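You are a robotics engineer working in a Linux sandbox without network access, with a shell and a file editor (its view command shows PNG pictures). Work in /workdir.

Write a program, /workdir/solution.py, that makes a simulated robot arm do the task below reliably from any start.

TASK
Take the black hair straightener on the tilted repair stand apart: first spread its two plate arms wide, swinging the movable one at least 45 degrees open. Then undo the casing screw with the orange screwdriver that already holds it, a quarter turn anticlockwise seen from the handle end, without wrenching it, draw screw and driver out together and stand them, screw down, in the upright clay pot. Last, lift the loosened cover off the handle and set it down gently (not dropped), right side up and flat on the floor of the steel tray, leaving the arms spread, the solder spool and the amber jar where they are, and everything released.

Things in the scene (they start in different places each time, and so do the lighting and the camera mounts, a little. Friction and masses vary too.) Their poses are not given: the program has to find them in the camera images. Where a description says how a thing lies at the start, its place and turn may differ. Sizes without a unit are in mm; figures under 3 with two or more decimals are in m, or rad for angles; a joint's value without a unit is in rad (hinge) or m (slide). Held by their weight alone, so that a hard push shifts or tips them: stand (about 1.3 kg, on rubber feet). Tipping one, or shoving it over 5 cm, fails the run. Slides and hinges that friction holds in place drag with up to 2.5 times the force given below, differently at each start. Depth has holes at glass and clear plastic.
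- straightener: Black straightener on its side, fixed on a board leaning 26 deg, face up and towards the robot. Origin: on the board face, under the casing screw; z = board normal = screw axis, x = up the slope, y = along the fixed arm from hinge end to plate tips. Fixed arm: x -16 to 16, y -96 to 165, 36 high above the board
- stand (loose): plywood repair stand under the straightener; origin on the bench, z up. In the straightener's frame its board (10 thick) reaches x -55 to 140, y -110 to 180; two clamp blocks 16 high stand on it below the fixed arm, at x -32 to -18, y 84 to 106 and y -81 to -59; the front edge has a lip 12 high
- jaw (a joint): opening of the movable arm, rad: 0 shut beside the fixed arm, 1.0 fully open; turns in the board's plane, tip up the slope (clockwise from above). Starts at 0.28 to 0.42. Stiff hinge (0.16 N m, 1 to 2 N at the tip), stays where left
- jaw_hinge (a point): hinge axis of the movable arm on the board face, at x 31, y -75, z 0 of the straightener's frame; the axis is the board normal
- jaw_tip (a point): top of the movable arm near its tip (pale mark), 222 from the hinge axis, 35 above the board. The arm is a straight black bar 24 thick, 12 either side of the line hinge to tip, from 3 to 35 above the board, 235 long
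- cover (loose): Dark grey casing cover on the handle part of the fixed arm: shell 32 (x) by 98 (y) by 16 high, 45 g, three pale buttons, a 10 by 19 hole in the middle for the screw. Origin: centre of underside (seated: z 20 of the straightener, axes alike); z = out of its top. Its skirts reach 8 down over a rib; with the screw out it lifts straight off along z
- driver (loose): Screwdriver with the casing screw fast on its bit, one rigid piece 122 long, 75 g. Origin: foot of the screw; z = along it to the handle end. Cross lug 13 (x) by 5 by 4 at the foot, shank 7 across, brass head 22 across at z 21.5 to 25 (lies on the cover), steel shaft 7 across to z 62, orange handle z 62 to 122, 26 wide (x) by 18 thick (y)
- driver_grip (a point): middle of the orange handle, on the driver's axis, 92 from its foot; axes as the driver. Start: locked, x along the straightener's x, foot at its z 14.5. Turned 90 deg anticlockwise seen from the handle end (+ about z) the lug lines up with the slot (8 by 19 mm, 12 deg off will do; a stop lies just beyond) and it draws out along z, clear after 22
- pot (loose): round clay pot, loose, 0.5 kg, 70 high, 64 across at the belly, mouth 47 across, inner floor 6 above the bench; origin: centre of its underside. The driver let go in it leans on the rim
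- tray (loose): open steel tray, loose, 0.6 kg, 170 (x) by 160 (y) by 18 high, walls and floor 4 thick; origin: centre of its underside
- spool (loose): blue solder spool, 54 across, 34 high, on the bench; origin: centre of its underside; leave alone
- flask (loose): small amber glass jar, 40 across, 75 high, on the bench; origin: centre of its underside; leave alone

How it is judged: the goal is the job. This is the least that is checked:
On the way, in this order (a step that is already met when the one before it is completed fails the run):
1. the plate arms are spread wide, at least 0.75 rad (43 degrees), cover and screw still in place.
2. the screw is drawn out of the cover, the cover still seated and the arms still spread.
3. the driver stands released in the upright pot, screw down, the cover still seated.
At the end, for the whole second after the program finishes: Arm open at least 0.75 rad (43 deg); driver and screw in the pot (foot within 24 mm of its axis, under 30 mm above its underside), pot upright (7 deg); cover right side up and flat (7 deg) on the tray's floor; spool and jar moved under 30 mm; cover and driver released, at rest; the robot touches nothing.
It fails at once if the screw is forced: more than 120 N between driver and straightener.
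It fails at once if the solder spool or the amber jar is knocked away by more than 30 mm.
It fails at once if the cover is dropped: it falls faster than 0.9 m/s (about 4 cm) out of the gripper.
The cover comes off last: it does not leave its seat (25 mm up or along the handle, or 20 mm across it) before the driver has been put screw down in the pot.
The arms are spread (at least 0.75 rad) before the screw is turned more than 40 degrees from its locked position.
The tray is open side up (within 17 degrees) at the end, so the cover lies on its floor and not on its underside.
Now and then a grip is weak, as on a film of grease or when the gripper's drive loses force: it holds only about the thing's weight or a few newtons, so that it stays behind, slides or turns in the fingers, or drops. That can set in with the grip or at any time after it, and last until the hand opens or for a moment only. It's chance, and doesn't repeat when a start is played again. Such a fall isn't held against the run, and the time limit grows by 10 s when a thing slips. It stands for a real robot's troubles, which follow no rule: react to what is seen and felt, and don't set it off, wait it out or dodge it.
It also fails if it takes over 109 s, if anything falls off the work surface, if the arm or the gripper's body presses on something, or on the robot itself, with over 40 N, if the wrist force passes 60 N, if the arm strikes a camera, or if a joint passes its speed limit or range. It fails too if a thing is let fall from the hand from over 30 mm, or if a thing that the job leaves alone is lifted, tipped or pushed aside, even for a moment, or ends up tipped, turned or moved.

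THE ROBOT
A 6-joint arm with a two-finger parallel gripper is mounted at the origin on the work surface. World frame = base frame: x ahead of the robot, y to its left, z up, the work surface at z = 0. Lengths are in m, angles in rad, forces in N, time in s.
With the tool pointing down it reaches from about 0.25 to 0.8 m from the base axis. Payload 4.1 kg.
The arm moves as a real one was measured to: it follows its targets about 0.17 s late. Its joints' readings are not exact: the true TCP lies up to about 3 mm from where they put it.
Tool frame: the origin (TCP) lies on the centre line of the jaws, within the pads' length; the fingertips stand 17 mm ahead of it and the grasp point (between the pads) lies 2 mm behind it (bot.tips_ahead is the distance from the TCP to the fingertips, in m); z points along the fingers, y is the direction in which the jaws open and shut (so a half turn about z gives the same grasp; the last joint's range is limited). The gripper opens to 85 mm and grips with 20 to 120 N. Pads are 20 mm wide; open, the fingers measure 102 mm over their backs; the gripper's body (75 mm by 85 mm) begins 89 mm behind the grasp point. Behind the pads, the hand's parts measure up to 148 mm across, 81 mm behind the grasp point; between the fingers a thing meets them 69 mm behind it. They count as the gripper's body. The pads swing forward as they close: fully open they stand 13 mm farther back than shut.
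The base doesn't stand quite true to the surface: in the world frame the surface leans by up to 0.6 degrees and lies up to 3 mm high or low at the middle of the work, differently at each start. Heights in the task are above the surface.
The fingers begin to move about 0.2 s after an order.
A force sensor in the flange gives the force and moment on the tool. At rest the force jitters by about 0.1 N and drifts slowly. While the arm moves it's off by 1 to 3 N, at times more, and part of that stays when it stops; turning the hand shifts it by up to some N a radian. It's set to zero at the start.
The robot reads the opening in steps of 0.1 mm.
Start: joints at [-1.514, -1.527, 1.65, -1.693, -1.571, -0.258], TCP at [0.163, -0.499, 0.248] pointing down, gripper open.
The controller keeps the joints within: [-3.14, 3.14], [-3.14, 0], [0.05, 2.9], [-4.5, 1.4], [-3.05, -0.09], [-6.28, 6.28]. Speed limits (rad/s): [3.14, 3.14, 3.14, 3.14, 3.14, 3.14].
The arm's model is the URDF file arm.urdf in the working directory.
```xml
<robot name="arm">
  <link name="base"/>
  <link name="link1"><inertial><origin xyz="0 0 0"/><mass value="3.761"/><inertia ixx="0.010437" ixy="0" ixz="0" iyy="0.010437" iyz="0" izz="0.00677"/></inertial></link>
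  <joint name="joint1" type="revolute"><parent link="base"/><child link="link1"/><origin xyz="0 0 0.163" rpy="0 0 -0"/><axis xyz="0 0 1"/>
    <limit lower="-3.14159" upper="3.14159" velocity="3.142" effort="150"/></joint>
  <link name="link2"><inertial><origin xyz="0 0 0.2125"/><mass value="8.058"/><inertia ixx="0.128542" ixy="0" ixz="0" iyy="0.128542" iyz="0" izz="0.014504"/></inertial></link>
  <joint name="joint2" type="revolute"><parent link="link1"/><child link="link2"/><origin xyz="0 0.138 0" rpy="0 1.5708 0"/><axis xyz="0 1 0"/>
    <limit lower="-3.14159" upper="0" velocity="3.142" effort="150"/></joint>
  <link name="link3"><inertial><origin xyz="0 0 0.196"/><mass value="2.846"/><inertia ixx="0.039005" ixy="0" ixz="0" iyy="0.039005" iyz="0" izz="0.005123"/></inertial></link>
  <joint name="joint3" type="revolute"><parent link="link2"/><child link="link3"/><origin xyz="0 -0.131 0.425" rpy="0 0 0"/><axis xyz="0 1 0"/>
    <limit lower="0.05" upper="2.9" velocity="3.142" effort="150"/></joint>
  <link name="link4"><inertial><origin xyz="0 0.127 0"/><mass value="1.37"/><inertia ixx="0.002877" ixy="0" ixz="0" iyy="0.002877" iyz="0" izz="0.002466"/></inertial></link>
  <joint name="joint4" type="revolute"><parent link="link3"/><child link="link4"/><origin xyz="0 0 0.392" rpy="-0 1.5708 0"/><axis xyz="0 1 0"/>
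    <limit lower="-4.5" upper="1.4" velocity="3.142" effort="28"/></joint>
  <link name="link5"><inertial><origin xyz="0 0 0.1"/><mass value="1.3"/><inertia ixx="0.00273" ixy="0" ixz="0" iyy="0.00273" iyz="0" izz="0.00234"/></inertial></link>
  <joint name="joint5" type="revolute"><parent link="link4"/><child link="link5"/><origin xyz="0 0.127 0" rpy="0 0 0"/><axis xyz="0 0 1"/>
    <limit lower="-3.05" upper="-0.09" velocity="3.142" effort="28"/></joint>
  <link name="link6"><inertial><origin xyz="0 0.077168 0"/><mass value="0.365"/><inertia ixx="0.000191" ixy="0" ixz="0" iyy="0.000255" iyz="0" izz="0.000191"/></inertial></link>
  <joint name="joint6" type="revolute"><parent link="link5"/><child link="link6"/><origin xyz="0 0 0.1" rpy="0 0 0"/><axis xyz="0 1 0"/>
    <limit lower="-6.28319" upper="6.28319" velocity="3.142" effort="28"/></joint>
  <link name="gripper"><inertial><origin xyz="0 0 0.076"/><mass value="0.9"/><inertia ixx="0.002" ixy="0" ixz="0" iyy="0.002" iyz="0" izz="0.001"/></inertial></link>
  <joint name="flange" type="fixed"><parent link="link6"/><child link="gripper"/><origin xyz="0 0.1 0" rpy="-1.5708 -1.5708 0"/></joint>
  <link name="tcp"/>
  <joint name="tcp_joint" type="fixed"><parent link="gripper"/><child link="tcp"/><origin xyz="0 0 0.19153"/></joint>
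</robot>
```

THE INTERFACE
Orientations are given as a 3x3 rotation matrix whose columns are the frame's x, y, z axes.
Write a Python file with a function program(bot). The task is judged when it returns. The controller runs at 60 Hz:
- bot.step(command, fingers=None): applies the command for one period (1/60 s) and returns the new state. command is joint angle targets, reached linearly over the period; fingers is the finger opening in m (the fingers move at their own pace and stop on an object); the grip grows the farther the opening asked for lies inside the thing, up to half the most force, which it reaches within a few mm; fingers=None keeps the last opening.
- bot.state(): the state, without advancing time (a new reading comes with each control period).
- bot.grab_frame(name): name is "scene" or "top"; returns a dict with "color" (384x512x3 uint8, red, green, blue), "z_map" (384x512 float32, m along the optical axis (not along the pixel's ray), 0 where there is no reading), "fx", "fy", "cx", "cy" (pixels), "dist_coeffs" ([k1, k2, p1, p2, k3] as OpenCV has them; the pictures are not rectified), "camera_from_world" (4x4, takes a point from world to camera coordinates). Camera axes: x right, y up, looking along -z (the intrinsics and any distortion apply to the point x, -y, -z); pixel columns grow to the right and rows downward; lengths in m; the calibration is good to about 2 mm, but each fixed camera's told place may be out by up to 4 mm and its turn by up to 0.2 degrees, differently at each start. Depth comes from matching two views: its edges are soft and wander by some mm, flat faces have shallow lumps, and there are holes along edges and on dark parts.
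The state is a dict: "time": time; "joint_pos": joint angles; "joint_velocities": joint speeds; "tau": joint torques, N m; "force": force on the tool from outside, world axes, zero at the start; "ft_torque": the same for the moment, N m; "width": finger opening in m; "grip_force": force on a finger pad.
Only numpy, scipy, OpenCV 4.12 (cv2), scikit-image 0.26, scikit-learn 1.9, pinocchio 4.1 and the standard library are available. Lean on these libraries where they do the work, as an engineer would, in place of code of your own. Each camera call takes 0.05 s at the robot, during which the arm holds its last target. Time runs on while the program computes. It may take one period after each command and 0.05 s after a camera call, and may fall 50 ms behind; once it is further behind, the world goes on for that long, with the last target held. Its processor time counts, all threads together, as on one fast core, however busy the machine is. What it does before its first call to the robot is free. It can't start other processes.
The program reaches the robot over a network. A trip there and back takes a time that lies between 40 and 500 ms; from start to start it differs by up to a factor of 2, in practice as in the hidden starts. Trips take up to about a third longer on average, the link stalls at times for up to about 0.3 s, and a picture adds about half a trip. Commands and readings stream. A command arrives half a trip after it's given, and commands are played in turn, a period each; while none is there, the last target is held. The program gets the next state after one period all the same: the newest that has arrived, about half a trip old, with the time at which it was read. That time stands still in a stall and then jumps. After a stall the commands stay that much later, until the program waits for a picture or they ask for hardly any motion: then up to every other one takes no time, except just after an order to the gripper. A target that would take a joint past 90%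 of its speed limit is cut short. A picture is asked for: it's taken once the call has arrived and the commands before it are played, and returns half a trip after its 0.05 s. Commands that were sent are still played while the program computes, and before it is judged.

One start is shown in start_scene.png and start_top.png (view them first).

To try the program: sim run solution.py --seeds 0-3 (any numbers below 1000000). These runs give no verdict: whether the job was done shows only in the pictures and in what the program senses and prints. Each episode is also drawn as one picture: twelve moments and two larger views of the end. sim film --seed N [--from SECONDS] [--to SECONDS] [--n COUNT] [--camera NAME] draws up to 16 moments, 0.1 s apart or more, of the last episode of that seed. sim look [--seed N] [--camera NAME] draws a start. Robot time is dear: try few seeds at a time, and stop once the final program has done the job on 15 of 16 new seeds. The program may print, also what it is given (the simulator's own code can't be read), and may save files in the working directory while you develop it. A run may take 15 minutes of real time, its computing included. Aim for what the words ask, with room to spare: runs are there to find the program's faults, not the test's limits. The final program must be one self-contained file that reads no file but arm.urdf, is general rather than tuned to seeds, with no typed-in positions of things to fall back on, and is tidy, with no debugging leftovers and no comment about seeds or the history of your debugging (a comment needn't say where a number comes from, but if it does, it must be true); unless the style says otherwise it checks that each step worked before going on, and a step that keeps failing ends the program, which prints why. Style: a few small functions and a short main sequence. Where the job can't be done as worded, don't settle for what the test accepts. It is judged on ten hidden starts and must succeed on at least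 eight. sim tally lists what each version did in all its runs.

View /workdir/start_scene.png

View /workdir/start_top.png

```bash
cd /workdir; ls -la; sim --help; sim run --help; sim look --help; sim film --help; nproc; cat arm.urdf | head -5
```

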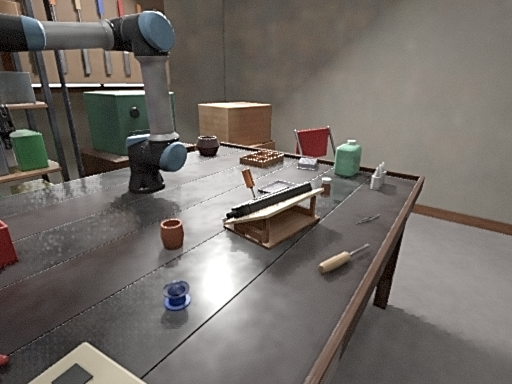

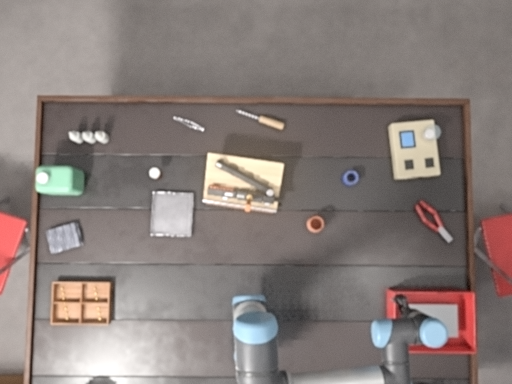

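```text
total 560
drwxr-xr-x  3 agent agent   4096 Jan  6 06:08 .
drwxr-xr-x 23 root  root    4096 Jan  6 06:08 ..
-rw-r--r--  1 agent agent   2854 Jan  1  1970 arm.urdf
drwxr-xr-x  2 agent agent   4096 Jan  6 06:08 pics
-rw-r--r--  1 agent agent 300207 Jan  1  1970 start_scene.png
-rw-r--r--  1 agent agent 249877 Jan  1  1970 start_top.png
usage: sim [-h] {run,look,film,tally} ...

positional arguments:
  {run,look,film,tally}

options:
  -h, --help            show this help message and exit
usage: sim run [-h] [--seeds SEEDS] [--film] program

positional arguments:
  program

options:
  -h, --help     show this help message and exit
  --seeds SEEDS
  --film
usage: sim look [-h] [--seed SEED] [--camera CAMERA]

options:
  -h, --help       show this help message and exit
  --seed SEED
  --camera CAMERA
usage: sim film [-h] [--seed SEED] [--from START] [--to STOP] [--n N]
                [--camera CAMERA]

options:
  -h, --help       show this help message and exit
  --seed SEED
  --from START
  --to STOP
  --n N
  --camera CAMERA
4
<robot name="arm">
  <link name="base"/>
  <link name="link1"><inertial><origin xyz="0 0 0"/><mass value="3.761"/><inertia ixx="0.010437" ixy="0" ixz="0" iyy="0.010437" iyz="0" izz="0.00677"/></inertial></link>
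  <joint name="joint1" type="revolute"><parent link="base"/><child link="link1"/><origin xyz="0 0 0.163" rpy="0 0 -0"/><axis xyz="0 0 1"/>
    <limit lower="-3.14159" upper="3.14159" velocity="3.142" effort="150"/></joint>
```

```bash
cd /workdir; mkdir -p dev data; cat > dev/cap.py <<'E'
import numpy as np, pickle, time
def program(bot):
    out={'top':[], 'scene':[]}
    print(bot.state(), bot.tips_ahead, [a for a in dir(bot) if not a.startswith('_')])
    for i in range(4):
        for n in out:
            out[n].append(bot.grab_frame(n)); print(n, bot.state()['time'])
    for n in out:
        print({k:v for k,v in out[n][0].items() if k not in('color','z_map')})
    tag=int(abs(out['top'][0]['camera_from_world'][0,3])*1e7)
    pickle.dump(out,open(f'data/cap_{tag}.pkl','wb')); print('tag',tag)
E
sim run dev/cap.py --seeds 0-5; ls data pics
```

```text
seed 0: ran (3.52 s)
  peaks (forces smoothed over 0.04 s; joint_speed as a share of its limit): {'wrist_N': 0.05, 'joint_speed': 0.0}
  printed:
    {'time': 0.0, 'joint_pos': array([-1.514112, -1.527108,  1.649616, -1.6932  , -1.5708  , -0.25812 ]), 'joint_velocities': array([ 0.00140776, -0.00059768, -0.00285405, -0.00119969, -0.00216441,
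           -0.00027006]), 'tau': array([-8.43377893e-02, -2.47952025e+01, -2.29769731e+01, -2.52662885e+00,
           -7.62750735e-03,  2.02878914e-03]), 'force': array([0., 0., 0.]), 'ft_torque': array([-3.98621999e-05, -5.60873888e-04,  3.39278448e-04]), 'grip_force': 0.0, 'width': 0.085422} 0.017 ['MotionError', 'grab_frame', 'state', 'step', 'tips_ahead']
    top 0.1917
    scene 0.5
    top 0.7667
    scene 1.05
    top 1.325
    scene 1.6167
    top 1.8583
    scene 2.1333
    {'fx': 480.5780648733225, 'fy': 480.5780648733225, 'cx': 252.50817005332289, 'cy': 191.7816100526174, 'dist_coeffs': array([0.00168147, 0.        , 0.        , 0.        , 0.        ]), 'camera_from_world': array([[-0.00592089, -0.99997107, -0.00477513, -0.00810003],
           [ 0.99444469, -0.00638989,  0.10506629, -0.60458859],
           [-0.10509376, -0.00412652,  0.99445376, -1.84287224],
           [ 0.        ,  0.        ,  0.        ,  1.        ]])}
    {'fx': 289.2636894918888, 'fy': 289.2636894918888, 'cx': 260.48228021965974, 'cy': 193.34223300567854, 'dist_coeffs': array([-0.0212101,  0.       ,  0.       ,  0.       ,  0.       ]), 'camera_from_world': array([[ 0.84596384,  0.53322376,  0.00419572, -0.49697773],
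           [-0.20640069,  0.32018109,  0.92459874,  0.02463982],
           [ 0.49167463, -0.7830431 ,  0.38091937, -1.23535059],
           [ 0.        ,  0.        ,  0.        ,  1.        ]])}
    tag 81000
seed 1: ran (3.09 s)
  peaks (forces smoothed over 0.04 s; joint_speed as a share of its limit): {'wrist_N': 0.02, 'joint_speed': 0.0}
  printed:
    {'time': 0.0, 'joint_pos': array([-1.5141  , -1.527096,  1.649604, -1.693212, -1.5708  , -0.258096]), 'joint_velocities': array([-0.00050216,  0.00055053, -0.00271803,  0.00018716,  0.00230189,
            0.00209628]), 'tau': array([ 2.19669714e-01, -2.50307455e+01, -2.29499511e+01, -2.51617183e+00,
            1.23004470e-02,  4.82076336e-03]), 'force': array([0., 0., 0.]), 'ft_torque': array([0.00650085, 0.00433365, 0.00244959]), 'grip_force': 0.0, 'width': 0.085422} 0.017 ['MotionError', 'grab_frame', 'state', 'step', 'tips_ahead']
    top 0.1667
    scene 0.3833
    top 0.6333
    scene 0.85
    top 1.0917
    scene 1.3
    top 1.4667
    scene 1.7333
    {'fx': 480.5780648733225, 'fy': 480.5780648733225, 'cx': 252.50817005332289, 'cy': 191.7816100526174, 'dist_coeffs': array([0.00168147, 0.        , 0.        , 0.        , 0.        ]), 'camera_from_world': array([[-2.01755600e-02, -9.99793264e-01, -2.52496018e-03,
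             1.49281637e-02],
           [ 9.94528116e-01, -2.03281030e-02,  1.02472409e-01,
            -6.02254568e-01],
           [-1.02502552e-01, -4.43705655e-04,  9.94732642e-01,
            -1.86566318e+00],
           [ 0.00000000e+00,  0.00000000e+00,  0.00000000e+00,
             1.00000000e+00]])}
    {'fx': 289.2636894918888, 'fy': 289.2636894918888, 'cx': 260.48228021965974, 'cy': 193.34223300567854, 'dist_coeffs': array([-0.0212101,  0.       ,  0.       ,  0.       ,  0.       ]), 'camera_from_world': array([[ 8.52422604e-01,  5.22853294e-01,  3.71247792e-04,
            -5.03696306e-01],
           [-1.77601714e-01,  2.88881158e-01,  9.40747207e-01,
             8.16224156e-03],
           [ 4.91765529e-01, -8.01980118e-01,  3.39108470e-01,
            -1.23504370e+00],
           [ 0.00000000e+00,  0.00000000e+00,  0.00000000e+00,
             1.00000000e+00]])}
    tag 149281
seed 2: ran (3.24 s)
  peaks (forces smoothed over 0.04 s; joint_speed as a share of its limit): {'wrist_N': 0.03, 'joint_speed': 0.0}
  printed:
    {'time': 0.0, 'joint_pos': array([-1.514088, -1.527096,  1.649604, -1.6932  , -1.570812, -0.258084]), 'joint_velocities': array([-0.00108372, -0.00133799,  0.0018587 ,  0.00131304,  0.00119596,
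           -0.00178188]), 'tau': array([-1.56022346e-01, -2.47547357e+01, -2.29823994e+01, -2.52889012e+00,
           -1.05641793e-02, -3.71966393e-03]), 'force': array([0., 0., 0.]), 'ft_torque': array([-9.97953816e-05,  9.44431083e-04,  7.12189296e-04]), 'grip_force': 0.0, 'width': 0.085422} 0.017 ['MotionError', 'grab_frame', 'state', 'step', 'tips_ahead']
    top 0.2417
    scene 0.4667
    top 0.6833
    scene 0.9333
    top 1.1583
    scene 1.3833
    top 1.6333
    scene 1.8833
    {'fx': 480.5780648733225, 'fy': 480.5780648733225, 'cx': 252.50817005332289, 'cy': 191.7816100526174, 'dist_coeffs': array([0.00168147, 0.        , 0.        , 0.        , 0.        ]), 'camera_from_world': array([[ 0.0148724 , -0.9998302 ,  0.01088066, -0.02139849],
           [ 0.99377486,  0.01598218,  0.11025471, -0.60756197],
           [-0.11040988,  0.00917318,  0.99384381, -1.86263038],
           [ 0.        ,  0.        ,  0.        ,  1.        ]])}
    {'fx': 289.2636894918888, 'fy': 289.2636894918888, 'cx': 260.48228021965974, 'cy': 193.34223300567854, 'dist_coeffs': array([-0.0212101,  0.       ,  0.       ,  0.       ,  0.       ]), 'camera_from_world': array([[ 0.84054369,  0.54138973, -0.01958215, -0.4934235 ],
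           [-0.18837844,  0.32597881,  0.92641857,  0.02603645],
           [ 0.50793687, -0.77500643,  0.37598559, -1.24494041],
           [ 0.        ,  0.        ,  0.        ,  1.        ]])}
    tag 213984
seed 3: ran (3.23 s)
  peaks (forces smoothed over 0.04 s; joint_speed as a share of its limit): {'wrist_N': 0.02, 'joint_speed': 0.0}
  printed:
    {'time': 0.0, 'joint_pos': array([-1.514088, -1.527096,  1.649604, -1.6932  , -1.570788, -0.258096]), 'joint_velocities': array([-1.30873942e-03,  1.35549366e-03, -7.76649058e-06,  1.53579687e-03,
           -1.09671735e-03, -1.39618081e-03]), 'tau': array([-2.84652218e-01, -2.49467430e+01, -2.29633995e+01, -2.51527110e+00,
           -2.14532581e-02, -6.44076727e-04]), 'force': array([0., 0., 0.]), 'ft_torque': array([-0.00511776,  0.00080158,  0.00390139]), 'grip_force': 0.0, 'width': 0.085422} 0.017 ['MotionError', 'grab_frame', 'state', 'step', 'tips_ahead']
    top 0.175
    scene 0.425
    top 0.6917
    scene 0.925
    top 1.1417
    scene 1.3917
    top 1.6417
    scene 1.875
    {'fx': 480.5780648733225, 'fy': 480.5780648733225, 'cx': 252.50817005332289, 'cy': 191.7816100526174, 'dist_coeffs': array([0.00168147, 0.        , 0.        , 0.        , 0.        ]), 'camera_from_world': array([[ 2.33263213e-02, -9.99703695e-01, -6.95741406e-03,
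             3.64391336e-04],
           [ 9.94829566e-01,  2.25233990e-02,  9.90294495e-02,
            -5.83682247e-01],
           [-9.88434020e-02, -9.23143397e-03,  9.95060180e-01,
            -1.86779521e+00],
           [ 0.00000000e+00,  0.00000000e+00,  0.00000000e+00,
             1.00000000e+00]])}
    {'fx': 289.2636894918888, 'fy': 289.2636894918888, 'cx': 260.48228021965974, 'cy': 193.34223300567854, 'dist_coeffs': array([-0.0212101,  0.       ,  0.       ,  0.       ,  0.       ]), 'camera_from_world': array([[ 0.84181126,  0.53975229,  0.00461277, -0.49459648],
           [-0.21015314,  0.31986472,  0.92386266,  0.04371265],
           [ 0.49718152, -0.77868737,  0.38269636, -1.2499191 ],
           [ 0.        ,  0.        ,  0.        ,  1.        ]])}
    tag 3643
seed 4: ran (4.25 s)
  peaks (forces smoothed over 0.04 s; joint_speed as a share of its limit): {'wrist_N': 0.03, 'joint_speed': 0.0}
  printed:
    {'time': 0.0, 'joint_pos': array([-1.5141  , -1.527096,  1.649604, -1.693188, -1.5708  , -0.258096]), 'joint_velocities': array([-0.00019808,  0.00081131, -0.00097307, -0.00118263, -0.00121662,
            0.00042037]), 'tau': array([ 1.80448213e-01, -2.50946926e+01, -2.29478604e+01, -2.51274667e+00,
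           -1.52764363e-03, -2.71053582e-03]), 'force': array([0., 0., 0.]), 'ft_torque': array([ 0.00090785, -0.00169798,  0.00794572]), 'grip_force': 0.0, 'width': 0.085422} 0.017 ['MotionError', 'grab_frame', 'state', 'step', 'tips_ahead']
    top 0.275
    scene 0.625
    top 0.9583
    scene 1.3583
    top 1.725
    scene 2.1167
    top 2.475
    scene 2.8333
    {'fx': 480.5780648733225, 'fy': 480.5780648733225, 'cx': 252.50817005332289, 'cy': 191.7816100526174, 'dist_coeffs': array([0.00168147, 0.        , 0.        , 0.        , 0.        ]), 'camera_from_world': array([[ 1.32840504e-02, -9.99889892e-01, -6.61342790e-03,
            -1.25682627e-03],
           [ 9.94193067e-01,  1.25014279e-02,  1.06882462e-01,
            -6.07332474e-01],
           [-1.06788017e-01, -7.99485618e-03,  9.94249668e-01,
            -1.87039094e+00],
           [ 0.00000000e+00,  0.00000000e+00,  0.00000000e+00,
             1.00000000e+00]])}
    {'fx': 289.2636894918888, 'fy': 289.2636894918888, 'cx': 260.48228021965974, 'cy': 193.34223300567854, 'dist_coeffs': array([-0.0212101,  0.       ,  0.       ,  0.       ,  0.       ]), 'camera_from_world': array([[ 0.83366333,  0.55201299, -0.01694457, -0.48700787],
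           [-0.18372397,  0.30613718,  0.93409075, -0.00530337],
           [ 0.52081759, -0.77560408,  0.35663336, -1.24167327],
           [ 0.        ,  0.        ,  0.        ,  1.        ]])}
    tag 12568
seed 5: ran (3.39 s)
  peaks (forces smoothed over 0.04 s; joint_speed as a share of its limit): {'wrist_N': 0.02, 'joint_speed': 0.0}
  printed:
    {'time': 0.0, 'joint_pos': array([-1.514088, -1.527108,  1.649604, -1.693212, -1.570788, -0.25812 ]), 'joint_velocities': array([ 0.00064593,  0.00290551, -0.00156514, -0.00215834,  0.00045318,
           -0.00041694]), 'tau': array([-1.37879792e-01, -2.46956399e+01, -2.29959067e+01, -2.52751591e+00,
           -1.33141804e-02,  2.41961610e-03]), 'force': array([0., 0., 0.]), 'ft_torque': array([-0.00764689, -0.0026895 , -0.00065239]), 'grip_force': 0.0, 'width': 0.085422} 0.017 ['MotionError', 'grab_frame', 'state', 'step', 'tips_ahead']
    top 0.1167
    scene 0.5333
    top 0.7667
    scene 1.0167
    top 1.2833
    scene 1.525
    top 1.7583
    scene 1.9833
    {'fx': 480.5780648733225, 'fy': 480.5780648733225, 'cx': 252.50817005332289, 'cy': 191.7816100526174, 'dist_coeffs': array([0.00168147, 0.        , 0.        , 0.        , 0.        ]), 'camera_from_world': array([[-1.48225391e-02, -9.99888658e-01,  1.72150997e-03,
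            -4.21688614e-04],
           [ 9.94698832e-01, -1.45703459e-02,  1.01793612e-01,
            -5.93422723e-01],
           [-1.01757195e-01,  3.22122375e-03,  9.94804050e-01,
            -1.85594850e+00],
           [ 0.00000000e+00,  0.00000000e+00,  0.00000000e+00,
             1.00000000e+00]])}
    {'fx': 289.2636894918888, 'fy': 289.2636894918888, 'cx': 260.48228021965974, 'cy': 193.34223300567854, 'dist_coeffs': array([-0.0212101,  0.       ,  0.       ,  0.       ,  0.       ]), 'camera_from_world': array([[ 0.85159731,  0.52363937,  0.02416254, -0.51501237],
           [-0.20445264,  0.28935204,  0.93513342,  0.01921553],
           [ 0.48268119, -0.80129721,  0.35347087, -1.23428201],
           [ 0.        ,  0.        ,  0.        ,  1.        ]])}
    tag 4216
6 run
data:
cap_12568.pkl
cap_149281.pkl
cap_213984.pkl
cap_3643.pkl
cap_4216.pkl
cap_81000.pkl

pics:
```

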